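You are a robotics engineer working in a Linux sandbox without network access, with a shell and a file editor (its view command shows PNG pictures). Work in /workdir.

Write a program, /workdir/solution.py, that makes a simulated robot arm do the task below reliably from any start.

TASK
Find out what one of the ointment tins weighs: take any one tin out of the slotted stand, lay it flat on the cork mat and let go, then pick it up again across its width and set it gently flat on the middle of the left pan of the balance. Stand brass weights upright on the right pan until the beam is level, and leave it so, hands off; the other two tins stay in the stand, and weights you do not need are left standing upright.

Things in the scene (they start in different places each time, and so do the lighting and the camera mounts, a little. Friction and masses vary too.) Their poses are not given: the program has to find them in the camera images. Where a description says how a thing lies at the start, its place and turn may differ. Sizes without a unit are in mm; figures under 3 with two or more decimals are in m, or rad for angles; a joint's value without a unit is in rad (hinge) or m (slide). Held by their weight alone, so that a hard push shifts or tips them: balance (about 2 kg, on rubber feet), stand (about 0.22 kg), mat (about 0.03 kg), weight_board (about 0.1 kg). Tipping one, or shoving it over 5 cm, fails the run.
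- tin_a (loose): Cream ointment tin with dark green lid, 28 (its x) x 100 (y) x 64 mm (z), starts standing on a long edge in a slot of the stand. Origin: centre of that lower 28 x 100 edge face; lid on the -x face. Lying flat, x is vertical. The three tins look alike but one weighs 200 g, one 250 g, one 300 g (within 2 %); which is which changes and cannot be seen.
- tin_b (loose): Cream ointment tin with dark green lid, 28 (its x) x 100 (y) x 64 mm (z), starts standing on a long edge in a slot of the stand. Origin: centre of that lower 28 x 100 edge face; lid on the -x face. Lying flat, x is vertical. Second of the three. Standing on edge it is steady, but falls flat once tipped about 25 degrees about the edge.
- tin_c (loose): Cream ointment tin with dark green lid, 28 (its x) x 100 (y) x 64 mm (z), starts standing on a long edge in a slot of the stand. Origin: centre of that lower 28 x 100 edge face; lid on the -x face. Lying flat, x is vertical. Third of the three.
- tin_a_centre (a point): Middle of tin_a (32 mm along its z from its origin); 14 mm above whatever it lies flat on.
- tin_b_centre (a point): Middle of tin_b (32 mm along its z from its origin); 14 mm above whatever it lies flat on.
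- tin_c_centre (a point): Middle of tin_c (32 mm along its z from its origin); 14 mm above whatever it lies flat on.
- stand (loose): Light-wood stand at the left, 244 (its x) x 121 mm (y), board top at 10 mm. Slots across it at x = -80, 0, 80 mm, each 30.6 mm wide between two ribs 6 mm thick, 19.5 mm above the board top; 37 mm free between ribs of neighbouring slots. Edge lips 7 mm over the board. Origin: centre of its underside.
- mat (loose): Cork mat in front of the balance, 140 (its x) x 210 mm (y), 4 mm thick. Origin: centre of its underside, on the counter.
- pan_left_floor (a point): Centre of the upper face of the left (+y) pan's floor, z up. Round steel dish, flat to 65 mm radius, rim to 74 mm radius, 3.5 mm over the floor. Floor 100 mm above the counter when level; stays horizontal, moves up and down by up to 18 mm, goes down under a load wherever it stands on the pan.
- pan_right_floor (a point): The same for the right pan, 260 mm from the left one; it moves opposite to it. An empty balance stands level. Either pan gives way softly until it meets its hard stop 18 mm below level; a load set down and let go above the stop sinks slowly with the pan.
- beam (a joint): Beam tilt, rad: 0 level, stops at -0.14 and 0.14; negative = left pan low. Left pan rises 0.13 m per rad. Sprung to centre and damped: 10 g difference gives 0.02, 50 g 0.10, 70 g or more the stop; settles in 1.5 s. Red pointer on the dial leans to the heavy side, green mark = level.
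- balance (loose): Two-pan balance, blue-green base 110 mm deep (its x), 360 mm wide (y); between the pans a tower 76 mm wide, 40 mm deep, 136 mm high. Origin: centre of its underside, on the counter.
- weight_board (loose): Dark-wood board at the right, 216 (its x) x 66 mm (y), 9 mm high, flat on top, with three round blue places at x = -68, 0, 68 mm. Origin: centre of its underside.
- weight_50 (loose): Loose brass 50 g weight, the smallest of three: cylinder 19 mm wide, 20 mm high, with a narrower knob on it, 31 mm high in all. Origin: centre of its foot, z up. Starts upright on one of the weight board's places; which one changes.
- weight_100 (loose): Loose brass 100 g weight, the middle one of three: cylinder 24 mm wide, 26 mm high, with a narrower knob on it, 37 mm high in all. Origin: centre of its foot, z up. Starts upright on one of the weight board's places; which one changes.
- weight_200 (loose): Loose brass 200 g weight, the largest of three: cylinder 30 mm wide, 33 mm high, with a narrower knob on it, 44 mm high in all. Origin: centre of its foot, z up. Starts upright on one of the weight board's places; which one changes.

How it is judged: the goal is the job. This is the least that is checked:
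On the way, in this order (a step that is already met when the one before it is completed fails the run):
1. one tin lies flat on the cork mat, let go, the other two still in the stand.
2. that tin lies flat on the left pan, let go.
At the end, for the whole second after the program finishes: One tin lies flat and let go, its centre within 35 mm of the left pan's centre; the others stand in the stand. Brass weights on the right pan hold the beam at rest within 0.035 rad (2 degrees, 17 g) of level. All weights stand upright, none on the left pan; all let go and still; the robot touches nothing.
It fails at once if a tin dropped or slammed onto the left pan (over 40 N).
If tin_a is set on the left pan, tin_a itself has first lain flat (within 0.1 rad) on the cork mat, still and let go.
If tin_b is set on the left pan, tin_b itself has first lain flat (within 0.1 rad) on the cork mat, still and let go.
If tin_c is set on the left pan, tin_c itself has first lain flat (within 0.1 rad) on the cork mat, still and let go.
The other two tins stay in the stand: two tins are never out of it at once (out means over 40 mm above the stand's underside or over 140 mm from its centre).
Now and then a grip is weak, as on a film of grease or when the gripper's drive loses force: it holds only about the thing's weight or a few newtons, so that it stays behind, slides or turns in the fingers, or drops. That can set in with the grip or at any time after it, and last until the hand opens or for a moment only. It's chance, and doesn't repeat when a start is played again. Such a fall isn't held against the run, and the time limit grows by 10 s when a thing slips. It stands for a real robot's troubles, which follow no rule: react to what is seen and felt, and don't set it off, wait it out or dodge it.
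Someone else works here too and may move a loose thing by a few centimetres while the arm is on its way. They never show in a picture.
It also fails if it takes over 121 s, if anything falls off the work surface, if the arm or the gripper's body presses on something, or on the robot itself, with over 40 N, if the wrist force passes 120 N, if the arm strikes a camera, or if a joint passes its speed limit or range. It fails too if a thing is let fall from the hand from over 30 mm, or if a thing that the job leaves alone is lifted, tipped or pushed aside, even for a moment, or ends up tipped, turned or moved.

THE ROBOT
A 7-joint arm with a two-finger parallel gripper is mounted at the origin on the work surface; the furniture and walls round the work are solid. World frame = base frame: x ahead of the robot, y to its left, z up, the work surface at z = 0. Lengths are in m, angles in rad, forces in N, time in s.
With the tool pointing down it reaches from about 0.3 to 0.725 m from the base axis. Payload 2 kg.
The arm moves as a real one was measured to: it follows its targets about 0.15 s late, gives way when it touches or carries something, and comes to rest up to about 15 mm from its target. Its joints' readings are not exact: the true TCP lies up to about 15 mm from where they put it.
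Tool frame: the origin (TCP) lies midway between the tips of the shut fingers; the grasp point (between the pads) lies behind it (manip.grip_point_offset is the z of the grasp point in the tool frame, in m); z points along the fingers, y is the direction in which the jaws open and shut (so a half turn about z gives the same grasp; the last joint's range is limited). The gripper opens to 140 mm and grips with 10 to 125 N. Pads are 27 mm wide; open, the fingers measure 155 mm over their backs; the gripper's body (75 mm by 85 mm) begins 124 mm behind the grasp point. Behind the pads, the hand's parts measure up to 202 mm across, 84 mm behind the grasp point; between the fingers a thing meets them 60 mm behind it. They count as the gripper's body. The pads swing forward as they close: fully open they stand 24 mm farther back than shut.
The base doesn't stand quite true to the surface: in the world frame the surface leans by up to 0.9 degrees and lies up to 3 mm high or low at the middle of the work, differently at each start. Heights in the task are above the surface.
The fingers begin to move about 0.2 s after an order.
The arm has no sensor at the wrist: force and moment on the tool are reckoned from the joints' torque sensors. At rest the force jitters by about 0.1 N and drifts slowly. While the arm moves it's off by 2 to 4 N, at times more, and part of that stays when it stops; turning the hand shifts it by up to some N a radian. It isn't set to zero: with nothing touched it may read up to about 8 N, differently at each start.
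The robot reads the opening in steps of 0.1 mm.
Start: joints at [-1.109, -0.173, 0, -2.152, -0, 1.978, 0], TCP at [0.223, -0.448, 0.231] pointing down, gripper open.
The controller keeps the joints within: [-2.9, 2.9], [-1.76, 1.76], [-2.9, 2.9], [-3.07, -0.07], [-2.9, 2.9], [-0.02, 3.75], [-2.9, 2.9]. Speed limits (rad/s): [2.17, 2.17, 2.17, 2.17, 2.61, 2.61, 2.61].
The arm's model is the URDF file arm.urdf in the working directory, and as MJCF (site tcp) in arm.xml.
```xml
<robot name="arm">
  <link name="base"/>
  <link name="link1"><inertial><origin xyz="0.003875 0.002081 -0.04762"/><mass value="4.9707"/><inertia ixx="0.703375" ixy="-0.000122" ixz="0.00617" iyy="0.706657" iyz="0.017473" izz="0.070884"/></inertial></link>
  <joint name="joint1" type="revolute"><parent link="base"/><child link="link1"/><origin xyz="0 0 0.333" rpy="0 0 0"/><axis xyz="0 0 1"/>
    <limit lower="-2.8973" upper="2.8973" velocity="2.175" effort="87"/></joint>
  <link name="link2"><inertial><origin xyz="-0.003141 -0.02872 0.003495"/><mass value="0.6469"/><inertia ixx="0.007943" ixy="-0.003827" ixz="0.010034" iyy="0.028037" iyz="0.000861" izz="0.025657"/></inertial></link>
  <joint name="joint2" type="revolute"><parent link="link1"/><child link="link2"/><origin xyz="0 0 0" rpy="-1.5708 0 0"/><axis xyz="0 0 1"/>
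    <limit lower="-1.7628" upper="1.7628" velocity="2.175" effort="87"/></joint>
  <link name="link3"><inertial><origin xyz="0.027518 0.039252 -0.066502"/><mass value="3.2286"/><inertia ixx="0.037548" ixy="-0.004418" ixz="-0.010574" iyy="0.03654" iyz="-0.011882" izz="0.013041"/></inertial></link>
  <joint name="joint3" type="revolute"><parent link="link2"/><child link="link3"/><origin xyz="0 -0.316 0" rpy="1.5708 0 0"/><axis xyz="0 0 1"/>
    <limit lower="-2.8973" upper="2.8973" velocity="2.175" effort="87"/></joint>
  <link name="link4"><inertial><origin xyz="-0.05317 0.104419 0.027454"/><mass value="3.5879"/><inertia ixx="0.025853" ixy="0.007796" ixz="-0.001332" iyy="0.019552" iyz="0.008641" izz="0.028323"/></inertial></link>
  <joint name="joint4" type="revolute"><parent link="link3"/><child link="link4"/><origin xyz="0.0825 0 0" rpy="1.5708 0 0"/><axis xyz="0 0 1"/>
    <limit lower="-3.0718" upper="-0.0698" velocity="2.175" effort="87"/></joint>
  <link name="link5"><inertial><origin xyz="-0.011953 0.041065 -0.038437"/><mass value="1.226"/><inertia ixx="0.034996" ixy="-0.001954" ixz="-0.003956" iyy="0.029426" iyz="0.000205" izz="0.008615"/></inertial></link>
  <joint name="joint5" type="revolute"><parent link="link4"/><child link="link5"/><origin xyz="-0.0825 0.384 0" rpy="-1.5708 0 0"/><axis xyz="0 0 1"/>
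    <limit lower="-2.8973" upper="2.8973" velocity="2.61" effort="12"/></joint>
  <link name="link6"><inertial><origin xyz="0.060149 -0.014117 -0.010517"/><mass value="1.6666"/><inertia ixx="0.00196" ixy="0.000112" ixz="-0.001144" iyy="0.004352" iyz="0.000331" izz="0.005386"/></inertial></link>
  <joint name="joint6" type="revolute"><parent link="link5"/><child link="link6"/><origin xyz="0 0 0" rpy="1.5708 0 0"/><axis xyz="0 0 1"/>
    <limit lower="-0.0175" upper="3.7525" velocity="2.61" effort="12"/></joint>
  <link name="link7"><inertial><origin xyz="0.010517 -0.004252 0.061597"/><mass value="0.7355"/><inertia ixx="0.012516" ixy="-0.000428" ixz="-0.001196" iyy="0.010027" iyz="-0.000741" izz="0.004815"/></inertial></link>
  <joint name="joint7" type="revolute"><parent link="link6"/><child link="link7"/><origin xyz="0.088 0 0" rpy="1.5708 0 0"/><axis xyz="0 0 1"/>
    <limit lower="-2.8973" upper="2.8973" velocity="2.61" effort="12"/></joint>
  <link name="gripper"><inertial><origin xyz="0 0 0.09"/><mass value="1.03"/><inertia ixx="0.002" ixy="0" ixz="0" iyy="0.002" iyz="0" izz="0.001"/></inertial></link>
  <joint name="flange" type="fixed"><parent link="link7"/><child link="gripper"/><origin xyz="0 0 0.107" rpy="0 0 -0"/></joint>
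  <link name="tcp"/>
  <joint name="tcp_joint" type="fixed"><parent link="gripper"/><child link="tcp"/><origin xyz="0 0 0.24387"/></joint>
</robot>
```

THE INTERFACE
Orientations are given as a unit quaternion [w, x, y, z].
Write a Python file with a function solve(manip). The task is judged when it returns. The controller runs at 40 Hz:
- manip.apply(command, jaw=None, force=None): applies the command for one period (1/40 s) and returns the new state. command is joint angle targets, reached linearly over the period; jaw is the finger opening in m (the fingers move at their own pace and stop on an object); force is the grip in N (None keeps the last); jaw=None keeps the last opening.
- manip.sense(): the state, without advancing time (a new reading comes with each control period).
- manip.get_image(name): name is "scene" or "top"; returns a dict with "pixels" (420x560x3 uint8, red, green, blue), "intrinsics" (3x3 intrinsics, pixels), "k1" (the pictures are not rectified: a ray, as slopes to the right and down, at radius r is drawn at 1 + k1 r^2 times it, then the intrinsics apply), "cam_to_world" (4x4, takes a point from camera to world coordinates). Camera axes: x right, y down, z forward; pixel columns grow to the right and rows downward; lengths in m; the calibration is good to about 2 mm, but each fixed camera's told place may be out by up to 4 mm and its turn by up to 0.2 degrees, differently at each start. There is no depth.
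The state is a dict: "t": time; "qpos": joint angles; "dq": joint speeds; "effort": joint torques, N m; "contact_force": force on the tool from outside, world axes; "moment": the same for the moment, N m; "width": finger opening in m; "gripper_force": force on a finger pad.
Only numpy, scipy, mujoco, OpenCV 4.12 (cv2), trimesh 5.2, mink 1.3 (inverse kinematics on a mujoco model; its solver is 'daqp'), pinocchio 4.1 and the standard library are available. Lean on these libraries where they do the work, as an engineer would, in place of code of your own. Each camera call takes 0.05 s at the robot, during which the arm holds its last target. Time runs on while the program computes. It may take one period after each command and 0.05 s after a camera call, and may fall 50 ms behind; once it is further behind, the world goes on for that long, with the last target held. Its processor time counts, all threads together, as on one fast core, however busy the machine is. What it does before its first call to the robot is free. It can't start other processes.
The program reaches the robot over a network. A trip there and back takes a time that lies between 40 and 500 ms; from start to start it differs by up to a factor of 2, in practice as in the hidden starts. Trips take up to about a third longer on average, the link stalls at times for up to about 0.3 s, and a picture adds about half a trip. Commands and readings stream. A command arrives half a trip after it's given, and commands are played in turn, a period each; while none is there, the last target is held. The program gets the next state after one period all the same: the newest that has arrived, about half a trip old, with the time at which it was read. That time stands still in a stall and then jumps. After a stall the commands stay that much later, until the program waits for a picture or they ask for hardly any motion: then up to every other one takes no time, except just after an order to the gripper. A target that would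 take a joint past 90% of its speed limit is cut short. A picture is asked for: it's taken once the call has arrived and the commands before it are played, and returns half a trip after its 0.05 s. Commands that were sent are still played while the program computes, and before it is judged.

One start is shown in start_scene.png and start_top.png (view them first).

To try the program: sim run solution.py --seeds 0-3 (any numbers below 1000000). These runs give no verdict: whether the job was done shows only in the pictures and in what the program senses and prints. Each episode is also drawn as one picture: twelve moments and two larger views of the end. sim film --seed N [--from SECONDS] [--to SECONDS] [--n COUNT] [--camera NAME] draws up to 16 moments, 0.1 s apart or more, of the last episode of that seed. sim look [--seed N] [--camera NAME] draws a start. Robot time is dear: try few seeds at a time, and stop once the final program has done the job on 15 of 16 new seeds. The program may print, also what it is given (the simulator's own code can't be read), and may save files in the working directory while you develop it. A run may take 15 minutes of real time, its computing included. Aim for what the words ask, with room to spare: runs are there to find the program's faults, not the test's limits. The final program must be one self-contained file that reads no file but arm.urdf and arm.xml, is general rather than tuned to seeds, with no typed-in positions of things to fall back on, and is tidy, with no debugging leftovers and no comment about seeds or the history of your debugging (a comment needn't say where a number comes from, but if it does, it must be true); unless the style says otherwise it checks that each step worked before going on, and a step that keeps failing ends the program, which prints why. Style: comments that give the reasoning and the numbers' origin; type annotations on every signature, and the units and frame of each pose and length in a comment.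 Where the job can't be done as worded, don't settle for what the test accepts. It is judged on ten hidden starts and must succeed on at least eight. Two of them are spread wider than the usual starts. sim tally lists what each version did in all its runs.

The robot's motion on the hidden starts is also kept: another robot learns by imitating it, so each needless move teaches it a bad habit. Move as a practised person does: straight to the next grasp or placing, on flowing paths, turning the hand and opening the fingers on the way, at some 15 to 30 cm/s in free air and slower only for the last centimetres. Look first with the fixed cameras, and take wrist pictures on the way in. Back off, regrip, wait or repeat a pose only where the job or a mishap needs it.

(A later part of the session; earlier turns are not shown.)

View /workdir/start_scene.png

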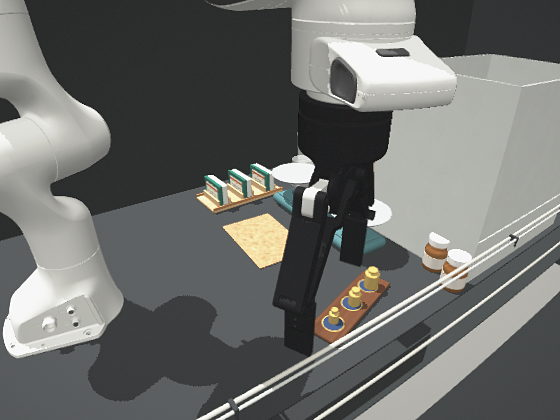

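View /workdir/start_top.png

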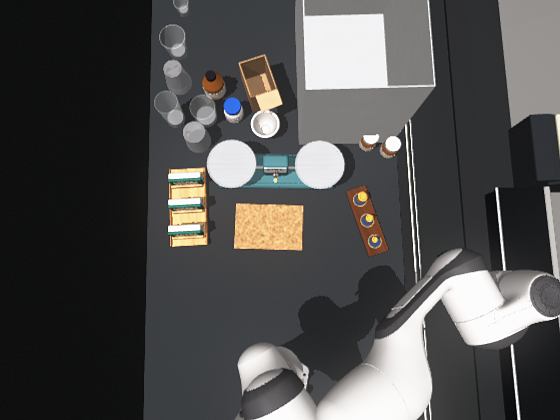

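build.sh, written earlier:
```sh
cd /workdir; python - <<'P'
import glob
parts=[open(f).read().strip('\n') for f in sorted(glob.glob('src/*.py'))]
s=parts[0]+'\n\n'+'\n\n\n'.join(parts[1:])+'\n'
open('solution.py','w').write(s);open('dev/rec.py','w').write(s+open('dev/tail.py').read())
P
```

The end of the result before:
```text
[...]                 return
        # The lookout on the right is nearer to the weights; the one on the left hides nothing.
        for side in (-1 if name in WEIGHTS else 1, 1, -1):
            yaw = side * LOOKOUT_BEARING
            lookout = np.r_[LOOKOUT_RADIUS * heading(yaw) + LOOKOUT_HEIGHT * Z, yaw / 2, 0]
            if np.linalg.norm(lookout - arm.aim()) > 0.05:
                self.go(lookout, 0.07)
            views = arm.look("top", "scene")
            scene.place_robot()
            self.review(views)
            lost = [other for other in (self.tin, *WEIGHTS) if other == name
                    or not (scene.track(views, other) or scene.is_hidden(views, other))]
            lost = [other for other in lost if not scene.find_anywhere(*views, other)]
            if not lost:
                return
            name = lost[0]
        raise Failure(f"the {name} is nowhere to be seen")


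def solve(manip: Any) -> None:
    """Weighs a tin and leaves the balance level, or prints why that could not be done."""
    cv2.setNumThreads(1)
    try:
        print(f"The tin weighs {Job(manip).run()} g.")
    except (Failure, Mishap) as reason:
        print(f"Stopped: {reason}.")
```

```bash
cd /workdir; wc src/* solution.py; ls src dev; cat dev/build.sh; cat dev/mock.py; sim tally
```

```bash
cd /workdir; cat src/00_head.py src/10_geometry.py src/20_shapes.py
```

```bash
cd /workdir; cat src/30_vision.py src/40_arm.py
```

```bash
cd /workdir; cat src/50_scene.py src/60_planner.py
```

```bash
cd /workdir; cat src/70_job.py
```

```text
    13    132    702 src/00_head.py
   173   1001   7652 src/10_geometry.py
    81    708   4774 src/20_shapes.py
   237   1639  12903 src/30_vision.py
   249   1723  13972 src/40_arm.py
   403   2639  22053 src/50_scene.py
   277   2186  15447 src/60_planner.py
   339   2108  17589 src/70_job.py
  1785  12136  95105 solution.py
  3557  24272 190197 total
dev:
brief.sh
build.sh
dims.py
dyn.py
dyn2.py
dyn3.py
ed.py
ev.py
handfit.py
handfit2.py
injA.py
injB.py
inject.py
kin.py
lib.py
mock.py
probe0.py
probe1.py
rec.py
sheet.py
summ.py
t1.py
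t2.py
t3.py
t4.py
t5.py
t6.py
t7.py
tail.py
u.py

src:
00_head.py
10_geometry.py
20_shapes.py
30_vision.py
40_arm.py
50_scene.py
60_planner.py
70_job.py
cd /workdir; python - <<'P'
import glob
parts=[open(f).read().strip('\n') for f in sorted(glob.glob('src/*.py'))]
s=parts[0]+'\n\n'+'\n\n\n'.join(parts[1:])+'\n'
open('solution.py','w').write(s);open('dev/rec.py','w').write(s+open('dev/tail.py').read())
P
mk(){ (cat dev/rec.py; echo "INJECT=$2"; cat dev/inject.py) > dev/$1.py; }
mk injA "[('t',1,.11),('w',1,.10)]"
mk injB "[('t',2,.10),('w',1,.135)]"
exec(open('/workdir/dev/lib.py').read())
import sys,traceback,io,contextlib
class M:
    def __init__(s): s.st=dict(t=0,qpos=np.array([-1.109,-0.173,0,-2.152,0,1.978,0]),width=.14,contact_force=np.zeros(3),gripper_force=0);s.L=[];s.obj=0
    def sense(s): return s.st
    def get_image(s,n): return None
    def apply(s,c,jaw=None,force=None):
        w=s.st['width'] if jaw is None else max(jaw,s.obj if jaw==0 else 0);s.st=dict(s.st,t=s.st['t']+PERIOD,qpos=s.arm.joints.copy(),width=w,gripper_force=30*(jaw==0));s.L.append(s.arm.joints.copy());return s.st
View=lambda *a:None
_A=Arm.__init__
def ai(s,m): m.arm=s;_A(s,m)
Arm.__init__=ai;PAD_GIVE=0
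def survey(s,*a):
    U=lambda c,h:c+h*W*rng.uniform(-1,1)
    P=lambda x,y,a:pose((x,y,0),turn(a*DEG*Z))
    while True:
        s.poses={};s.put_balance(P(U(.608,.017),U(-.015,.035),U(0,7)),0)
        s.put('mat',P(U(.43,.035),U(-.005,.09),U(0,5)));s.put('stand',P(U(.48,.04),min(U(.29,.028),.335),U(0,6)));s.put('board',P(U(.48,.045),U(-.295,.037),U(0,17)))
        ok=all(BODIES[a].at(s.poses[a]).distance(carry(s.poses[b],np.array([[x,y,.003] for x in np.linspace(-1,1,9)*SUPPORTS[b][0] for y in np.linspace(-1,1,9)*SUPPORTS[b][1]]))).min()>.012 for a in FURNITURE for b in FURNITURE if a!=b)
        if ok and BODIES['board'].at(s.poses['board']).corners(0)[:,1].min()>-.39: break
    for n,x in zip(TINS,SLOTS): s.put(n,s.poses['stand']@pose((x,rng.uniform(-.004,.004),.042)))
    for n,x in zip(rng.permutation(list(WEIGHTS)),PLACES): s.put(str(n),s.poses['board']@pose((x+rng.uniform(-.006,.006),rng.uniform(-.007,.007),.009)))
Scene.survey=survey;Scene.sight_hand=lambda *a,**k:None;Scene.track_held=lambda s,v,n,g:g
def tr(s,v,n,*a):
    if n=='balance': s.put_balance(s.poses[n],J.tilt_for(MASS))
    return True
Scene.track=tr
_cf=Job.close_fingers
def cf(s,o,f): s.arm.manip.obj=o.width;return _cf(s,o,f)
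Job.close_fingers=cf
_pw=Planner.plan_way
def pw(s,goal,pts,rise,sink):
    t=time.process_time();w=_pw(s,goal,pts,rise,sink);t=time.process_time()-t;A=timed(w,0,0);r=s.room_gauge(*(['left pan','right pan','stand'] if sink.any() and J.held is not None else []))
    G.append((min(r(pts,a) for a in A[len(A)//4::3]),w[:,2].max()-max(w[0,2],w[-1,2]),goal[3]/DEG,goal[4]/DEG,sink.any(),t));return w
Planner.plan_way=pw
W=float(sys.argv[1])
for seed in range(int(sys.argv[2]),int(sys.argv[3])):
    rng=np.random.default_rng(seed);MASS=int(rng.choice([200,250,300,250,300]));m=M();G=[]
    try: J=Job.__new__(Job);J.__init__(m);r=J.run();assert r==MASS
    except Exception as e: r=repr(e)+' '+J.busy_with+str({n:(J.scene.poses[n][:2,3]*1e3).round().tolist() for n in J.scene.poses if 'tin' not in n})
    Q=np.array(m.L);wr=min((J.arm.kinematics.forward(q),np.linalg.norm(J.arm.kinematics.data.body('link5').xpos[:2]))[1] for q in Q[::4]) if len(Q) else 0
    print(seed,r,J.tin[:3],'t%.0f'%m.st['t'],'q4 %.2f wr %.2f'%(Q[:,3].min(),wr),'gap%.0f'%(1e3*min(g[0] for g in G)),'cpu%.0f'%(1e3*max(g[5] for g in G)),' '.join('%.0f/%.0f^%.0f'%(g[2],g[3],g[1]*1e3) for g in G if not g[4]))
version 1, dev/probe0.py: 2 runs, on seeds 0-1; peak wrist force 0 N, highest fall 0 mm, largest shift of a thing to be left alone 0 mm
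version 2, dev/probe1.py: 1 runs, on seeds 0; peak wrist force 24 N, highest fall 0 mm, largest shift of a thing to be left alone 0 mm
version 3, dev/rec.py: 1 runs, on seeds 1; peak wrist force 13 N, highest fall 0 mm, largest shift of a thing to be left alone 0 mm
version 4, dev/rec.py: 1 runs, on seeds 1; peak wrist force 11 N, highest fall 1 mm, largest shift of a thing to be left alone 0 mm
version 5, dev/rec.py: 4 runs, on seeds 2-5; peak wrist force 14 N, highest fall 1 mm, largest shift of a thing to be left alone 0 mm
version 6, dev/injA.py: 2 runs, on seeds 6-7; peak wrist force 38 N, highest fall 106 mm, largest shift of a thing to be left alone 5 mm
version 7, dev/injA.py: 2 runs, on seeds 6-7; peak wrist force 13 N, highest fall 96 mm, largest shift of a thing to be left alone 16 mm
version 8, dev/injB.py: 2 runs, on seeds 8-9; peak wrist force 14 N, highest fall 105 mm, largest shift of a thing to be left alone 0 mm
version 9, dev/rec.py: 6 runs, on seeds 10-15; peak wrist force 14 N, highest fall 2 mm, largest shift of a thing to be left alone 0 mm
The program as it stands hasn't run.
```

```text
"""Weighs an ointment tin on a two-pan balance.

The tin is taken from its slot by its ends with a leaning hand and turned flat onto the mat,
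then gripped across its width and set on the left pan. The 200 g weight goes on the right
pan, and the beam's tilt tells which weight, if any, is still missing.

Things are found by fitting their known outlines to colour edges. The hand's outline is
fitted in the same pictures, which calibrates the joints, the cameras and the table's lean.

Frames: the base frame is the robot's; the table frame is the same, but set true to the
table, so that heights count from its top. Poses are 4x4 matrices; lengths are in m and
angles in rad unless said otherwise.
"""
from __future__ import annotations

import heapq
import itertools
from collections import Counter
from collections.abc import Callable, Iterable, Sequence
from dataclasses import dataclass, replace
from typing import Any

import cv2
import mink
import mujoco
import numpy as np
from scipy.interpolate import CubicSpline
from scipy.linalg import block_diag
from scipy.ndimage import gaussian_filter1d, minimum_filter1d
from scipy.spatial.transform import Rotation

Array = np.ndarray
MM = 1e-3
DEG = np.pi / 180
X, Y, Z = np.eye(3)


class Failure(Exception):
    """A step cannot be done; the text says why."""


# ======================================================================================
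# Geometry
# ======================================================================================

def turn(rotvec: Array) -> Array:
    """3x3 matrix of a rotation vector (rad)."""
    quaternion, matrix = np.array([1.0, 0, 0, 0]), np.empty(9)
    mujoco.mju_quatIntegrate(quaternion, np.asarray(rotvec, float), 1.0)
    mujoco.mju_quat2Mat(matrix, quaternion)
    return matrix.reshape(3, 3)


def pose(position: Sequence[float] = (0, 0, 0), rotation: Array = np.eye(3)) -> Array:
    """4x4 pose from a position (m) and a rotation matrix, in the frame they are given in."""
    result = np.eye(4)
    result[:3, :3], result[:3, 3] = rotation, position
    return result


def shifted(frame: Array, offset: Array) -> Array:
    """The pose moved by offset (m, in the frame the pose is given in), not turned."""
    return pose(frame[:3, 3] + offset, frame[:3, :3])


def nudged(frame: Array, step: Array) -> Array:
    """The pose moved by step[:3] (m) and turned about its own origin by step[3:] (rad)."""
    return pose(frame[:3, 3] + step[:3], turn(step[3:]) @ frame[:3, :3])


def step_between(start: Array, end: Array) -> Array:
    """The step (m, rad) for which nudged(start, step) is end."""
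    rotvec = Rotation.from_matrix(end[:3, :3] @ start[:3, :3].T).as_rotvec()
    return np.r_[end[:3, 3] - start[:3, 3], rotvec]


def carry(frame: Array, points: Array) -> Array:
    """Points (m) given in a frame, expressed in the frame its pose is given in."""
    return points @ frame[:3, :3].T + frame[:3, 3]


def flat_distance(a: Array, b: Array) -> float:
    """Horizontal distance (m) between the origins of two poses in the table frame."""
    return float(np.linalg.norm(a[:2, 3] - b[:2, 3]))


# A paint names the mix of red, green and blue that rises on stepping from the
# surroundings onto a surface. The colour differences keep their sign in shadow.
NONE, DARK, BRIGHT, GREEN, LABEL, CREAM, BRASS, CORK, WOOD, TEAL, BLUE = range(11)
PAINT_MIX = np.array([[0, 0, 0], [-.6, -.6, -.6], [.2, .2, .2], [-1, 1, 0], [1, -1, 0],
                      [-.4, 0, .7], [-.5, 1.4, -.9], [.8, 0, -.8], [1.5, -1.5, 0], [-1, .5, .5],
                      [-.7, 0, .7]], np.float32)


@dataclass
class Shape:
    """A set of boxes and cylinders (axis along their own z), all in one frame."""
    frames: Array  # (n, 4, 4) pose of each solid's centre, m
    halves: Array  # (n, 3) half sizes, m
    rounds: Array  # (n,) true for a cylinder
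    paints: Array  # (n,) paint of each solid; NONE is not looked for in pictures

    def at(self, frame: Array) -> Shape:
        """The shape carried to a pose (m)."""
        return Shape(frame @ self.frames, self.halves, self.rounds, self.paints)

    def grown(self, margin: float) -> Shape:
        """The shape thickened all round by margin (m)."""
        return Shape(self.frames, self.halves + margin, self.rounds, self.paints)

    def local(self, points: Array) -> Array:
        """Points (k, 3; m) in the frame of each solid: (n, k, 3)."""
        return (points - self.frames[:, None, :3, 3]) @ self.frames[:, :3, :3]

    def distance(self, points: Array) -> Array:
        """Distance (m) of each point from the nearest solid, negative inside."""
        local = self.local(points)
        out = np.abs(local) - self.halves[:, None]
        radial = np.hypot(local[self.rounds, :, 0], local[self.rounds, :, 1])
        out[self.rounds, :, 0] = radial - self.halves[self.rounds, :1]
        out[self.rounds, :, 1] = -1.0
        gap = np.linalg.norm(np.maximum(out, 0), axis=2) + np.minimum(out.max(axis=2), 0)
        return gap.min(axis=0)

    def entry(self, eye: Array, targets: Array) -> Array:
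        """Where each ray from eye through a target (m) enters each solid, (n, k), as a
        share of the way to the target; infinite for a miss."""
        start = self.local(eye[None])
        way = self.local(targets) - start + 1e-12
        middle, reach = -start / way, self.halves[:, None] / np.abs(way)
        near, far = (middle - reach).max(axis=2), (middle + reach).min(axis=2)
        start, way = start[self.rounds, :, :2], way[self.rounds, :, :2]
        square = (way ** 2).sum(axis=2)
        middle = -(start * way).sum(axis=2) / square
        excess = (start ** 2).sum(axis=2) - self.halves[self.rounds, :1] ** 2
        reach = np.sqrt(np.maximum(middle ** 2 - excess / square, 0))
        near[self.rounds] = np.maximum(near[self.rounds], middle - reach)
        far[self.rounds] = np.minimum(far[self.rounds], middle + reach)
        return np.where((near < far) & (far > 0), near, np.inf)

    def corners(self, index: int) -> Array:
        """Points (m) whose convex hull is the solid of that index."""
        unit = CYLINDER_POINTS if self.rounds[index] else BOX_POINTS
        return carry(self.frames[index], unit * self.halves[index])

    def skin(self, spacing: float) -> Array:
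        """Points (m) on the outlines of the solids' cross-sections, about spacing apart."""
        points = []
        for frame, half, is_round in zip(self.frames, self.halves, self.rounds):
            ring = CYLINDER_POINTS[:40:4, :2] if is_round else BOX_RING
            levels = np.linspace(-1, 1, 2 + int(2 * half[2] / spacing))
            unit = np.c_[np.tile(ring, (len(levels), 1)), np.repeat(levels, len(ring))]
            points.append(carry(frame, unit * half))
        return np.vstack(points)


BOX_POINTS = np.array(list(itertools.product((-1.0, 1.0), repeat=3)))
BOX_RING = np.array([(x, y) for x in (-1.0, 0.0, 1.0) for y in (-1.0, 1.0)])
CYLINDER_POINTS = np.array([(np.cos(a), np.sin(a), z) for z in (-1, 1)
                            for a in np.arange(40) * 9 * DEG])


def join(*shapes: Shape) -> Shape:
    """One shape of several that are given in the same frame."""
    return Shape(*(np.concatenate([getattr(shape, name) for shape in shapes])
                   for name in ("frames", "halves", "rounds", "paints")))


def box(centre: Sequence[float], size: Sequence[float], paint: int = NONE) -> Shape:
    """A box along the axes of its owner's frame; centre and full size in mm."""
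    return Shape(pose(np.multiply(centre, MM))[None], np.multiply([size], MM / 2),
                 np.array([False]), np.array([paint]))


def disc(diameter: float, low: float, high: float, paint: int = NONE) -> Shape:
    """A cylinder on the z axis of its owner's frame from z = low to high; all in mm."""
    solid = box((0, 0, (low + high) / 2), (diameter, diameter, high - low), paint)
    return replace(solid, rounds=np.array([True]))


def link(start: Sequence[float], end: Sequence[float], width: float, thickness: float) -> Shape:
    """A finger link between two (y, z) points of the tool frame, width along x; all in mm."""
    dy, dz = np.subtract(end, start)
    centre = np.r_[0, np.add(start, end) / 2] * MM
    return box((0, 0, 0), (width, thickness, np.hypot(dy, dz)), DARK).at(
        pose(centre, turn(-X * np.arctan2(dy, dz))))
# ======================================================================================
# The things and the hand. Sizes (mm) are the task's unless said otherwise.
# ======================================================================================

FURNITURE = ("balance", "mat", "stand", "board")
TINS = ("near tin", "middle tin", "far tin")
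TIN_MASSES = (200, 250, 300)  # g
TIN_HALF = np.array([14, 50, 32]) * MM
# name: grams, diameter (mm), height of the cylinder (mm); the knob adds 11 mm.
WEIGHTS = {"50 g weight": (50, 19, 20), "100 g weight": (100, 24, 26),
           "200 g weight": (200, 30, 33)}
PANS = {"left pan": 1, "right pan": -1}  # side of the balance's y axis
PAN_ARM, PAN_LEVEL = 0.13, 0.100  # m from the middle; m of the floor over the table
BEAM_STOP, BEAM_PER_GRAM = 0.14, 0.002  # rad
SLOTS, PLACES = np.array([-80, 0, 80]) * MM, np.array([-68, 0, 68]) * MM  # along x

# How each thing looks, in its own frame as the task defines it, except that a tin's origin
# is its centre. Tins, knobs, pans and the balance's base were fitted to pictures: their
# rounded edges show a little inside the true sizes.
TIN = join(box((-9, 0, 0), (6, 98.4, 62.3), GREEN), box((3.2, 0, 0), (18.4, 95.6, 59.4), CREAM),
           box((-14, 0, 0), (0.4, 72, 38), LABEL))
SHAPES = {
    **dict.fromkeys(TINS, TIN),
    **dict.fromkeys(PANS, disc(146, 2.5, 3.5, BRIGHT)),
    **{name: join(disc(diameter - 1, 0, height + 1, BRASS),
                  disc(0.68 * diameter, height, height + 11, BRASS))
       for name, (_, diameter, height) in WEIGHTS.items()},
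    "mat": box((0, 0, 2), (140, 210, 4), CORK),
    "board": join(box((0, 0, 5.5), (214, 64, 7), WOOD),
                  *(disc(38, 9, 9.2, BLUE).at(pose(place * X)) for place in PLACES)),
    "stand": join(box((0, 0, 5), (244, 121, 10), CORK),
                  *(box((0, y, 13.5), (244, 5, 7), CORK) for y in (-58, 58)),
                  *(box((slot / MM + x, 0, 19.75), (6, 84, 19.5))
                    for slot in SLOTS for x in (-18.3, 18.3))),
    "balance": join(box((0, 0, 20), (105, 355, 20), TEAL), box((0, 0, 81), (40, 76, 110)),
                    box((0, 0, 53), (16, 276, 46))),
}
# The room that each thing takes up.
BODIES = {**SHAPES, **dict.fromkeys(TINS, box((0, 0, 0), 2 * TIN_HALF / MM)),
          **dict.fromkeys(PANS, join(disc(148, -10, 3.5), disc(50, -60, 0))),
          "balance": join(box((0, 0, 16), (110, 360, 32)), box((0, 0, 68), (40, 76, 136)),
                          box((0, 0, 53), (16, 276, 46)))}
# Where things can rest: name, half sizes of the top and its height (m, owner's frame).
SUPPORTS = {"left pan": (0.07, 0.07, 0.0), "right pan": (0.07, 0.07, 0.0),
            "stand": (0.122, 0.06, 0.010), "board": (0.108, 0.033, 0.009),
            "balance": (0.055, 0.18, 0.027), "mat": (0.07, 0.105, 0.004)}
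# Fixtures of the room that the hand must keep out of, triangulated from the two cameras
# (table frame): the tall bin behind the right pan, and the cables along the right edge.
FIXTURES = join(box((840, -230, 210), (300, 320, 420)), box((500, -410, 50), (1000, 24, 104)))

# Each finger is a parallelogram of 100 mm links. This lean of the links when shut is the
# one at which the pads stand 24 mm farther back when open to 140 mm.
LINK_SHUT = -2.8 * DEG


def link_vector(width: float) -> Array:
    """The (y, z) run of a finger link in the tool frame (mm) at a finger opening (m)."""
    sine = np.sin(LINK_SHUT) + width / 0.2
    return 100 * np.array([sine, np.sqrt(1 - sine ** 2)])


def setback(width: float) -> float:
    """How far (m) the fingertips stand behind the TCP at a finger opening (m)."""
    return (link_vector(0)[1] - link_vector(width)[1]) * MM


def hand_shape(width: float) -> Shape:
    """Hand and wrist in the tool frame at a finger opening (m). The linkage's sizes were
    fitted to pictures of the hand; the wrist's are rough, taken from the same pictures."""
    run, pad, back = link_vector(width), width / MM / 2, setback(width) / MM
    inner, outer = np.array([12.7, -171.4]), np.array([30.2, -177.7])
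    crank = np.arctan2(*run) + 39.7 * DEG
    elbow = outer + 30.2 * np.array([np.sin(crank), np.cos(crank)])
    finger = join(box((0, pad + 3.7, -back - 33), (26.6, 7.4, 65), DARK),
                  box((0, pad + 7, -back - 55), (16, 14, 48), DARK),
                  link(inner, inner + run, 25, 11.7), link(elbow, outer + run, 24.2, 11.6),
                  replace(link(outer, elbow, 14, 20), paints=np.array([NONE])))
    return join(finger, finger.at(pose(rotation=turn(np.pi * Z))),
                box((0, 0, -173.5), (35, 64, 53), DARK), disc(75, -250, -199.7, DARK),
                disc(90, -420, -250),
                box((45, 0, -270), (90, 62, 36)).at(pose(rotation=turn(45 * DEG * Z))))
```

```text
# ======================================================================================
# Vision: outlines of the known shapes are fitted to colour edges
# ======================================================================================

# The calibration vector: what the robot is told wrongly, all zero at first.
JOINTS = slice(0, 7)  # true minus read joint angles, rad
LEAN = slice(7, 10)  # base against table: height (m), turn about x and y (rad)
MOUNTS = {"top": slice(10, 16), "scene": slice(16, 22)}  # cameras, base frame: m, rad
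# Standard deviations: about half the limits that the task gives (15 mm at the TCP; 3 mm
# and 0.9 degrees for the table; 4 mm and 0.2 degrees for a camera).
CALIBRATION_SPREAD = np.r_[[0.005] * 4, [0.014] * 3, 1.8 * MM, [0.45 * DEG] * 2,
                           ([2.5 * MM] * 3 + [0.12 * DEG] * 3) * 2]
LEAN_PIVOT = 0.5 * X  # the middle of the arm's reach, m, base frame
EDGE_CONTRAST = 4.0  # grey levels a pixel at which an edge counts as clear; noise is about 1
EDGE_SPREAD = 0.7  # px, error of one outline point
VIEW_SPREAD = 0.3  # px, error that all points of an outline share, as shapes are simplified
SEARCH_LIMIT = 145  # px; the farthest that an outline is slid


def base_pose(calibration: Array) -> Array:
    """Pose of the robot's base in the table frame (m)."""
    height, *lean = calibration[LEAN]
    rotation = turn(np.r_[lean, 0])
    return pose(LEAN_PIVOT - rotation @ LEAN_PIVOT + height * Z, rotation)


def cable_mask(pixels: Array) -> Array:
    """Marks the white cables that cross in front of the work: bright lines under 9 px
    thick that run on for over 120 px, which is longer than any thing looks."""
    red, _, blue = cv2.split(pixels)
    thin = cv2.morphologyEx(blue, cv2.MORPH_TOPHAT, np.ones((9, 9))) > 45
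    white = cv2.absdiff(red, blue) < 25
    _, labels, stats, _ = cv2.connectedComponentsWithStats((thin & white).astype(np.uint8))
    is_long = np.hypot(stats[:, cv2.CC_STAT_WIDTH], stats[:, cv2.CC_STAT_HEIGHT]) > 120
    is_long[0] = False
    return cv2.dilate(is_long.astype(np.uint8)[labels], np.ones((3, 3))) > 0


class View:
    """One picture and its camera."""

    def __init__(self, name: str, image: dict[str, Any]) -> None:
        self.name = name
        self.pixels = np.asarray(image["pixels"], np.float32)
        self.intrinsics = np.asarray(image["intrinsics"], float)
        self.k1 = float(image["k1"])
        self.told = np.asarray(image["cam_to_world"], float)  # camera in the base frame, m
        self.cables = cable_mask(np.asarray(image["pixels"], np.uint8))
        self.slopes: dict[int, Array] = {}
        self.maps: dict[int, Sequence[Array]] = {}

    def camera(self, calibration: Array) -> Array:
        """Pose of the camera in the table frame (m)."""
        return base_pose(calibration) @ nudged(self.told, calibration[MOUNTS[self.name]])

    def project(self, camera: Array, points: Array) -> Array:
        """Pixels of points (m, table frame) for a camera pose (m, table frame)."""
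        local = (points - camera[:3, 3]) @ camera[:3, :3]
        ray = local[:, :2] / local[:, 2:]
        ray *= 1 + self.k1 * (ray ** 2).sum(axis=1, keepdims=True)
        return ray * self.intrinsics.diagonal()[:2] + self.intrinsics[:2, 2]

    def on_level(self, camera: Array, pixels: Array, height: float) -> Array:
        """The points (m, table frame) at a height (m) that are drawn at these pixels."""
        slopes = cv2.undistortPoints(np.asarray(pixels, float).reshape(-1, 1, 2),
                                     self.intrinsics, np.array([self.k1, 0, 0, 0]))[:, 0]
        rays = np.c_[slopes, np.ones(len(slopes))] @ camera[:3, :3].T
        return camera[:3, 3] + rays * (height - camera[2, 3]) / rays[:, 2:]

    def slope(self, paint: int) -> Array:
        """Gradient of a paint's colour mix, grey levels a pixel: (rows, columns, 2)."""
        if paint not in self.slopes:
            mix = cv2.transform(self.pixels, PAINT_MIX[paint][None])
            self.slopes[paint] = cv2.merge([cv2.Sobel(mix, -1, 1, 0, scale=1 / 8),
                                            cv2.Sobel(mix, -1, 0, 1, scale=1 / 8)])
        return self.slopes[paint]

    def edge_maps(self, paint: int) -> Sequence[Array]:
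        """The two parts of a paint's edge clarity, padded so that outlines can be slid."""
        if paint not in self.maps:
            self.maps[paint] = [cv2.copyMakeBorder(part, *[SEARCH_LIMIT] * 4, cv2.BORDER_CONSTANT)
                                for part in cv2.split(clarity(self.slope(paint)))]
        return self.maps[paint]


@dataclass
class Outline:
    """Points along the visible rim of a shape in one picture."""
    solids: Array  # index of the solid each point is on
    places: Array  # (k, 3) place on that solid, in shares of its half sizes
    pixels: Array  # (k, 2)
    normals: Array  # (k, 2) outward, in the picture
    paints: Array
    share: float  # how much of the rim is not hidden by other things

    def points(self, shape: Shape) -> Array:
        """The same places on a moved copy of the shape (m, in the copy's frame)."""
        frames = shape.frames[self.solids]
        local = self.places * shape.halves[self.solids]
        return np.einsum("kij,kj->ki", frames[:, :3, :3], local) + frames[:, :3, 3]


def outline(view: View, camera: Array, shape: Shape, others: Shape | None) -> Outline:
    """Where the shape should show colour edges; others may hide it. Table frame, m."""
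    solids, points, normals = [], [], []
    for index in np.flatnonzero(shape.paints):
        corners = shape.corners(index)
        pixels = view.project(camera, corners)
        hull = cv2.convexHull(pixels.astype(np.float32), returnPoints=False)[:, 0]
        hull = np.r_[hull, hull[0]]
        sides = np.diff(pixels[hull], axis=0)
        lengths = np.linalg.norm(sides, axis=1) + 1e-9
        ends = np.r_[0, np.cumsum(lengths)]
        count = int(np.clip(ends[-1] / 2, 16, 60))
        along = np.interp((np.arange(count) + 0.5) * ends[-1] / count, ends, range(len(ends)))
        side = along.astype(int)
        part = (along - side)[:, None]
        points.append(corners[hull[side]] * (1 - part) + corners[hull[side + 1]] * part)
        normals.append(sides[side, ::-1] * (1, -1) / lengths[side, None])
        solids.append(np.full(count, index))
    solids, points, normals = map(np.concatenate, (solids, points, normals))
    paints, eye = shape.paints[solids], camera[:3, 3]
    pixels = view.project(camera, points)
    # There is no edge where the same paint goes on just outside, or where the shape's
    # own parts (more than 0.4 % of the way nearer, some 4 mm) stand in front.
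    pixel_size = np.linalg.norm(points - eye, axis=1, keepdims=True) / view.intrinsics[0, 0]
    outside = points + 1.2 * pixel_size * (normals @ camera[:3, :2].T)
    goes_on = np.isfinite(shape.entry(eye, outside)) & (shape.paints[:, None] == paints)
    in_front = (shape.entry(eye, points) < 0.996) & (shape.paints[:, None] != paints)
    rim = ~(goes_on | in_front).any(axis=0)
    keep = rim & ((pixels > 2) & (pixels < np.array(view.pixels.shape[1::-1]) - 3)).all(axis=1)
    keep[keep] = ~view.cables[tuple(np.rint(pixels[keep]).astype(int).T[::-1])]
    if others is not None:
        keep &= others.entry(eye, points).min(axis=0) > 0.996
    solids, frames = solids[keep], shape.frames[solids[keep]]
    local = np.einsum("kij,ki->kj", frames[:, :3, :3], points[keep] - frames[:, :3, 3])
    return Outline(solids, local / shape.halves[solids], pixels[keep], normals[keep],
                   paints[keep], keep.sum() / max(rim.sum(), 1))


def clarity(slope: Array) -> Array:
    """Gradients scaled to a length of at most 1, so that shade and glare count alike."""
    return slope / np.sqrt(slope[..., :1] ** 2 + slope[..., 1:] ** 2 + EDGE_CONTRAST ** 2)


def edges(view: View, rim: Outline, reach: float) -> tuple[Array, Array]:
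    """For each outline point, how far outward (px) its colour edge lies, looking about
    reach (px) to either side, and how clear that edge is (0 to 1)."""
    spacing = max(0.5, reach / 4)
    offsets = np.arange(-8, 9) * spacing
    grid = (rim.pixels[:, None] + offsets[:, None] * rim.normals[:, None]).astype(np.float32)
    slope = np.zeros_like(grid)
    for paint in np.unique(rim.paints):
        rows = rim.paints == paint
        slope[rows] = cv2.remap(view.slope(paint), grid[rows], None, cv2.INTER_LINEAR)
    fall = np.maximum(-np.einsum("koi,ki->ko", slope, rim.normals), 0)
    is_peak = (fall[:, 1:-1] >= fall[:, :-2]) & (fall[:, 1:-1] >= fall[:, 2:])
    clear = np.maximum(-np.einsum("koi,ki->ko", clarity(slope), rim.normals), 0) ** 2
    merit = is_peak * clear[:, 1:-1] * np.exp(-0.5 * (offsets[1:-1] / reach) ** 2)
    peak = merit.argmax(axis=1) + 1
    around = fall * (np.abs(offsets - offsets[peak, None]) <= max(1.0, spacing))
    around = np.maximum(around - 0.5 * around.max(axis=1, keepdims=True), 0) + 1e-9
    found = clear[np.arange(len(peak)), peak] * (merit.max(axis=1) > 0)
    return around @ offsets / around.sum(axis=1), found


def slide(view: View, rim: Outline, reach: int, blur: float,
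          count: int = 1) -> list[tuple[float, Array]]:
    """Slides an outline by up to reach (px) and gives the count best scores and shifts (px).
    blur (px) is the misfit in shape that is forgiven."""
    total = np.zeros((2 * reach + 1,) * 2, np.float32)
    corners = np.rint(rim.pixels).astype(int) + SEARCH_LIMIT - reach
    for (u, v), normal, paint in zip(corners.tolist(), rim.normals.tolist(), rim.paints):
        for part, weight in zip(view.edge_maps(paint), normal):
            total = cv2.scaleAdd(part[v:v + len(total), u:u + len(total)], -weight, total)
    total = cv2.GaussianBlur(total, (0, 0), blur) / max(len(corners), 1)
    peaks = []
    for _ in range(count):
        _, best, _, place = cv2.minMaxLoc(total)
        peaks.append((best, np.array(place, float) - reach))
        cv2.circle(total, place, 4, -1.0, -1)
    return peaks


@dataclass
class Fit:
    """The outcome of fitting a model to pictures."""
    values: Array
    covariance: Array
    score: float  # share of the visible outline that lies on a clear edge
    share: float = 0.0  # share of the outline that is visible in the best picture
    coverage: float = 0.0  # the same, averaged over the pictures


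Model = Callable[[Array], tuple[Array, Shape]]  # values -> calibration, shape in the table frame


def fit(views: Sequence[View], model: Model, start: Array, covariance: Array,
        others: Shape | None, search: int = 0) -> Fit:
    """Robust Gauss-Newton fit of a model's values to the edges in the pictures, with a
    Gaussian prior about start. With search (px), the first round slides the outline."""
    values, count, tiny = np.array(start, float), len(start), 1e-5
    prior = block_diag(np.linalg.inv(covariance), np.eye(2 * len(views)) / VIEW_SPREAD ** 2)
    reaches = [search] * (search > 0) + [6.0, 4.0, 3.0] * (search > 10) + [2.0, 1.2, 0.8]
    for round_, reach in enumerate(reaches):
        variants = [model(values + step) for step in np.eye(count + 1)[:, 1:] * tiny]
        rows, gaps, weights, shares = [], [], [], []
        for index, view in enumerate(views):
            cameras = [view.camera(calibration) for calibration, _ in variants]
            rim = outline(view, cameras[0], variants[0][1], others)
            if rim.share < 0.15:
                continue
            moved = np.array([view.project(camera, rim.points(shape))
                              for camera, (_, shape) in zip(cameras, variants)])
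            rows.append(np.c_[np.einsum("pki,ki->kp", moved[1:] - moved[0], rim.normals) / tiny,
                              np.kron(np.eye(len(views))[index], rim.normals)])
            if search and round_ == 0:
                gap = rim.normals @ slide(view, rim, search, 1.2)[0][1]
                clear = np.full(len(gap), 0.02)
            else:
                gap, clear = edges(view, rim, reach)
            gaps.append(gap)
            weights.append(clear)
            shares.append(rim.share)
        if not rows:
            return Fit(np.array(start, float), covariance, 0.0)
        rows, gaps, weights = map(np.concatenate, (rows, gaps, weights))
        step, pull = np.zeros(len(prior)), prior[:, :count] @ (start - values)
        for _ in range(3):
            trust = weights / (1 + ((gaps - rows @ step) / reach) ** 2) ** 2
            weighted = rows.T * trust / EDGE_SPREAD ** 2
            information = weighted @ rows + prior
            step = np.linalg.solve(information, weighted @ gaps + pull)
        values += step[:count]
    score = np.mean(weights * np.exp(-0.5 * ((gaps - rows @ step) / EDGE_SPREAD) ** 2))
    return Fit(values, np.linalg.inv(information)[:count, :count], float(score),
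               max(shares), sum(shares) / len(views))
# ======================================================================================
# The arm
# ======================================================================================

PERIOD = 1 / 40  # s
# The arm acts like springs to its target, one in each joint and one at the flange, with
# dry friction in the joints. These values reproduce its logged motion to about 2 mm at rest.
JOINT_SPRING = 0.95 * np.diag([40.0, 30, 50, 25, 35, 25, 10])  # N m / rad
JOINT_DAMPER = np.diag([4.0, 6, 5, 5, 3, 2, 1])  # N m s / rad
FLANGE_SPRING = np.diag([730.0] * 3 + [15.0] * 3)  # N / m, N m / rad
FLANGE_DAMPER = np.diag([37.0] * 3 + [2.0] * 3)  # N s / m, N m s / rad
FRICTION = np.array([0.77, 0.92, 0.67, 0.89, 0.71, 0.88, 0.46])  # N m
TORQUE_BIAS = np.array([0, -1.07, 0, 0.96, 0, 0, 0.06])  # N m
FRICTION_TRAVEL = 0.003  # rad of a joint over which its friction is taken to reverse

POSTURE = np.array([0, 0.2, 0, -2.1, 0, 2.2, 0])  # rad; elbow up, settles the spare joint
JOINT_SPEED = 0.65 * np.array([2.17] * 4 + [2.61] * 3)  # rad/s, well inside the limits
FREE_SPEED, NEAR_SPEED = 0.28, 0.05  # m/s in free air, and on meeting or leaving a thing
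ACCELERATION = 0.7  # m/s^2
AIM_SCALE = np.array([1, 1, 1, 0.2, 0.2])  # a radian of turning counts as 0.2 m of travel
UP = np.eye(5)[2]
FORCE_LIMIT = 25.0  # N of change during a move that means a collision (limit: 40 N)


class Mishap(Exception):
    """A step went wrong in a way that a new look and another try may mend."""


def tool_pose(aim: Array) -> Array:
    """Tool pose for an aim: x, y, z of the TCP (m, table frame), yaw and tilt (rad).
    The jaws always open along a level line, along y at zero yaw. At zero tilt the fingers
    point down; a positive tilt swings them towards the yaw's heading."""
    return pose(aim[:3], turn(aim[3] * Z) @ turn(-aim[4] * Y) @ np.diag([1.0, -1.0, -1.0]))


def raised(aim: Array, height: float, slant: Array = UP) -> Array:
    """The aim moved up by height (m), along slant (change of aim for each metre of height)."""
    return aim + height * slant


class Kinematics:
    """The arm's model. Joint angles are in rad; poses and points in the base frame, m."""

    def __init__(self) -> None:
        self.model = mujoco.MjModel.from_xml_path("arm.xml")
        self.data = mujoco.MjData(self.model)
        self.configuration = mink.Configuration(self.model)
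        self.target = mink.FrameTask("tcp", "site", 1.0, 0.5, lm_damping=1e-4)
        self.posture = mink.PostureTask(self.model, 2e-3 * np.array([1, 1, 3, 1, 1, 1, 0.3]))
        self.posture.set_target(POSTURE)
        self.limits = [mink.ConfigurationLimit(self.model, min_distance_from_limits=0.08)]

    def forward(self, joints: Array) -> Array:
        """Pose of the tool."""
        self.data.qpos[:] = joints
        mujoco.mj_kinematics(self.model, self.data)
        return pose(self.data.site("tcp").xpos, self.data.site("tcp").xmat.reshape(3, 3))

    def inverse(self, tools: Iterable[Array], joints: Array, rounds: int = 1) -> Array:
        """Joint angles for each of a run of tool poses, going on from joints."""
        self.configuration.update(joints)
        solutions = []
        for tool in tools:
            self.target.set_target(mink.SE3.from_matrix(tool))
            for _ in range(rounds):
                speed = mink.solve_ik(self.configuration, [self.target, self.posture], 1.0,
                                      "daqp", damping=1e-4, limits=self.limits)
                self.configuration.integrate_inplace(speed, 1.0)
            solutions.append(self.configuration.q.copy())
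        return np.array(solutions)

    def links(self, joints: Array) -> Shape:
        """Rough cylinders round upper arm, forearm and wrist: what the arm hides."""
        self.forward(joints)
        parts = []
        for first, last, diameter in (("link2", "link3", 150), ("link3", "link4", 150),
                                      ("link4", "link5", 140), ("link5", "link7", 110)):
            start, end = self.data.body(first).xpos, self.data.body(last).xpos
            rotation = Rotation.align_vectors(end - start, Z)[0].as_matrix()
            length = np.linalg.norm(end - start) / MM
            parts.append(disc(diameter, -50, length + 50).at(pose(start, rotation)))
        return join(*parts)

    def lead(self, joints: Array, speed: Array, acceleration: Array, torque: Array,
             load: float) -> Array:
        """How far (rad) the target must lead the joints for the arm's springs to drive
        this motion against a further torque (N m) while the hand carries load (N)."""
        model, data = self.model, self.data
        self.forward(joints)
        mujoco.mj_comPos(model, data)
        mujoco.mj_makeM(model, data)
        flange, tip, inertia = np.zeros((6, 7)), np.zeros((3, 7)), np.zeros(7)
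        mujoco.mj_jacBody(model, data, flange[:3], flange[3:], model.body("gripper").id)
        mujoco.mj_jacSite(model, data, tip, None, model.site("tcp").id)
        mujoco.mj_mulM(model, data, inertia, acceleration)
        drag = (JOINT_DAMPER + flange.T @ FLANGE_DAMPER @ flange) @ speed
        return np.linalg.solve(JOINT_SPRING + flange.T @ FLANGE_SPRING @ flange,
                               inertia + drag + torque + load * tip[2])


def timed(path: Array, gentle_start: bool, gentle_end: bool) -> Array:
    """Aims, one a period, along a finely sampled path of aims (m, rad; table frame)."""
    scaled = path * AIM_SCALE
    covered = np.r_[0, np.cumsum(np.linalg.norm(np.diff(scaled, axis=0), axis=1) + 1e-9)]
    along = np.linspace(0, covered[-1], 4 + int(covered[-1] / (2 * MM)))
    scaled = np.array([np.interp(along, covered, column) for column in scaled.T]).T
    bend = np.linalg.norm(np.gradient(np.gradient(scaled, along, axis=0), along, axis=0), axis=1)
    limit = np.minimum(FREE_SPEED ** 2, 1.5 * ACCELERATION / (bend + 1e-6))
    near = 10 * MM
    limit[gentle_start & (along < near / 2) | gentle_end & (along > along[-1] - near)] = (
        NEAR_SPEED ** 2)
    limit[[0, -1]] = 0
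    # The highest speed from which every limit ahead and behind can be met by braking.
    speed = np.sqrt((limit + 2 * ACCELERATION * np.abs(along - along[:, None])).min(axis=1))
    times = np.r_[0, np.cumsum(2 * np.diff(along) / (speed[1:] + speed[:-1]))]
    ticks = np.interp(np.arange(-8, times[-1] / PERIOD + 9) * PERIOD, times, along)
    window = np.hanning(10)[1:-1]  # 0.2 s of smoothing takes the jerks out
    ticks = np.convolve(ticks, window / window.sum(), "valid")
    return np.array([np.interp(ticks, covered, column) for column in path.T]).T


class Arm:
    """Moves the hand in the table frame, allowing for calibration, friction and lag."""

    def __init__(self, manip: Any) -> None:
        self.manip = manip
        self.kinematics = Kinematics()
        self.calibration = np.zeros(len(CALIBRATION_SPREAD))
        self.state = manip.sense()
        self.joints = np.array(self.state["qpos"])  # where the readings are meant to be, rad
        self.command = self.joints.copy()  # the last target sent, rad
        self.sliding = -np.clip(TORQUE_BIAS / FRICTION, -1, 1)  # friction's sign, -1 to 1
        self.opening = float(self.state["width"])  # the last order to the fingers, m
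        self.load = 0.0  # weight in the hand, N
        self.least_width = 0.0  # an opening (m) below this means that the hand has emptied

    def tool(self, joints: Array, calibration: Array | None = None) -> Array:
        """Tool pose (m, table frame) for joint readings (rad)."""
        calibration = self.calibration if calibration is None else calibration
        return base_pose(calibration) @ self.kinematics.forward(joints + calibration[JOINTS])

    def aim(self) -> Array:
        """The aim (m, rad; table frame) at which the hand is meant to be now."""
        tool = self.tool(self.joints)
        yaw = np.arctan2(tool[0, 1], -tool[1, 1])
        rough = self.joints[0] + self.joints[2] - self.joints[6]  # tells whole turns apart
        yaw += 2 * np.pi * np.round((rough - yaw) / (2 * np.pi))
        return np.r_[tool[:3, 3], yaw, np.arctan2(tool[2, 0], -tool[2, 2])]

    def solve(self, aims: Iterable[Array], rounds: int) -> Array:
        """Joint readings (rad) for a run of aims that begins near the present one."""
        to_base, offsets = np.linalg.inv(base_pose(self.calibration)), self.calibration[JOINTS]
        tools = [to_base @ tool_pose(aim) for aim in aims]
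        first = self.kinematics.inverse(tools[:1], self.joints + offsets, 8)[0]
        return self.kinematics.inverse(tools, first, rounds) - offsets

    def can_reach(self, aim: Array) -> bool:
        """Whether the hand gets to the aim (m, rad; table frame) with room in every joint."""
        joints = self.solve(np.linspace(self.aim(), aim, 8), 3)[-1]
        miss = step_between(self.tool(joints), tool_pose(aim))
        room = np.abs(joints[:, None] - self.kinematics.model.jnt_range).min()
        wrist_radius = np.linalg.norm(self.kinematics.data.body("link5").xpos[:2])
        return bool(np.linalg.norm(miss) < 0.004 and room > 0.15 and wrist_radius > 0.22
                    and joints[3] < -0.7)

    def hold(self, duration: float) -> None:
        """Keeps the last target for duration (s)."""
        for _ in range(round(duration / PERIOD)):
            self.state = self.manip.apply(self.command)

    def follow(self, aims: Array, opening: float | None = None, open_after: float = 0.0) -> None:
        """Runs along aims, one a period. The fingers are sent to opening (m) once the hand
        has gone open_after (m). Stops and raises Mishap on a collision or a lost thing."""
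        path = self.solve(aims, 1)
        # A new calibration moves the path's start a little; that step is faded out.
        fade = np.clip(np.arange(len(path)) / min(len(path) - 1, 20), 0, 1)[:, None]
        path += (self.joints - path[0]) * (1 + np.cos(np.pi * fade)) / 2
        curve = CubicSpline(np.arange(len(path)), path, bc_type="clamped")
        # Where a joint would be too fast, as in a swing of the wrist, the pace eases off.
        allowed = 1 / np.maximum(1, (np.abs(curve(curve.x, 1)) / PERIOD / JOINT_SPEED).max(axis=1))
        allowed = gaussian_filter1d(minimum_filter1d(allowed, 11), 3)
        gone = np.linalg.norm(aims[:, :3] - aims[0, :3], axis=1)
        rest_force = np.array(self.state["contact_force"])
        clock, brake, speed, has_struck = 0.0, 1.0, np.zeros(7), False
        while clock < len(path) - 1 and brake > 0.05:
            pace = brake * np.interp(clock, curve.x, allowed)
            clock = min(clock + pace, len(path) - 1)
            if opening is not None and gone[int(clock)] >= min(open_after, 0.8 * gone.max()):
                self.opening = opening
            last_speed, speed = speed, curve(clock, 1) * pace / PERIOD
            self.drive(curve(clock), speed, (speed - last_speed) / PERIOD)
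            has_struck |= np.linalg.norm(self.state["contact_force"] - rest_force) > FORCE_LIMIT
            if has_struck or self.has_lost_grip():
                brake -= 0.1  # stops along the path within a quarter of a second
        if has_struck:  # the target has run on past the obstacle: back to just before it
            touched = np.linalg.norm(path - self.state["qpos"], axis=1).argmin()
            back = min(clock, max(0, touched - 4))
            for moment in np.linspace(clock, back, 2 + int(clock - back)):
                self.drive(curve(moment), np.zeros(7), np.zeros(7))
        self.drive(self.joints, np.zeros(7), np.zeros(7))
        if self.has_lost_grip():
            raise Mishap("it slipped out of the fingers")
        if has_struck:
            raise Mishap("the hand ran into something")

    def has_lost_grip(self) -> bool:
        """Whether the fingers have closed on nothing where they should hold a thing."""
        return bool(self.state["width"] < self.least_width)

    def drive(self, joints: Array, speed: Array, acceleration: Array) -> None:
        """Sends the target that puts the joints (rad) where they are meant to be."""
        step = joints - self.joints
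        self.sliding += (np.sign(step) - self.sliding) * -np.expm1(-np.abs(step) / FRICTION_TRAVEL)
        self.joints = joints
        self.command = joints + self.kinematics.lead(
            joints, speed, acceleration, FRICTION * self.sliding + TORQUE_BIAS, self.load)
        self.state = self.manip.apply(self.command, jaw=self.opening)

    def order_fingers(self, opening: float, force: float | None = None) -> None:
        """Sends the fingers to an opening (m), gripping with force (N)."""
        self.opening = opening
        self.state = self.manip.apply(self.command, jaw=opening, force=force)

    def await_grip(self, open_width: float) -> float:
        """Waits until the fingers have left open_width (m) and stopped; gives the width (m)."""
        recent: list[tuple[float, float]] = []
        for _ in range(round(3.0 / PERIOD)):
            self.hold(PERIOD)
            now, width = self.state["t"], self.state["width"]
            recent.append((now, width))
            earlier = [old for time, old in recent if time <= now - 0.1]
            if earlier and width < open_width - 4 * MM and abs(earlier[-1] - width) < 0.3 * MM:
                break
        return float(self.state["width"])

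    def await_opening(self, width: float) -> None:
        """Waits until the fingers are open to at least width (m)."""
        for _ in range(round(3.0 / PERIOD)):
            if self.state["width"] >= width:
                return
            self.hold(PERIOD)
        raise Failure("the fingers do not open")

    def look(self, *cameras: str) -> list[View]:
        """Pictures with the arm at rest; the state is brought up to their time."""
        self.hold(0.1)
        views = [View(name, self.manip.get_image(name)) for name in cameras]
        self.state = self.manip.sense()
        return views
```

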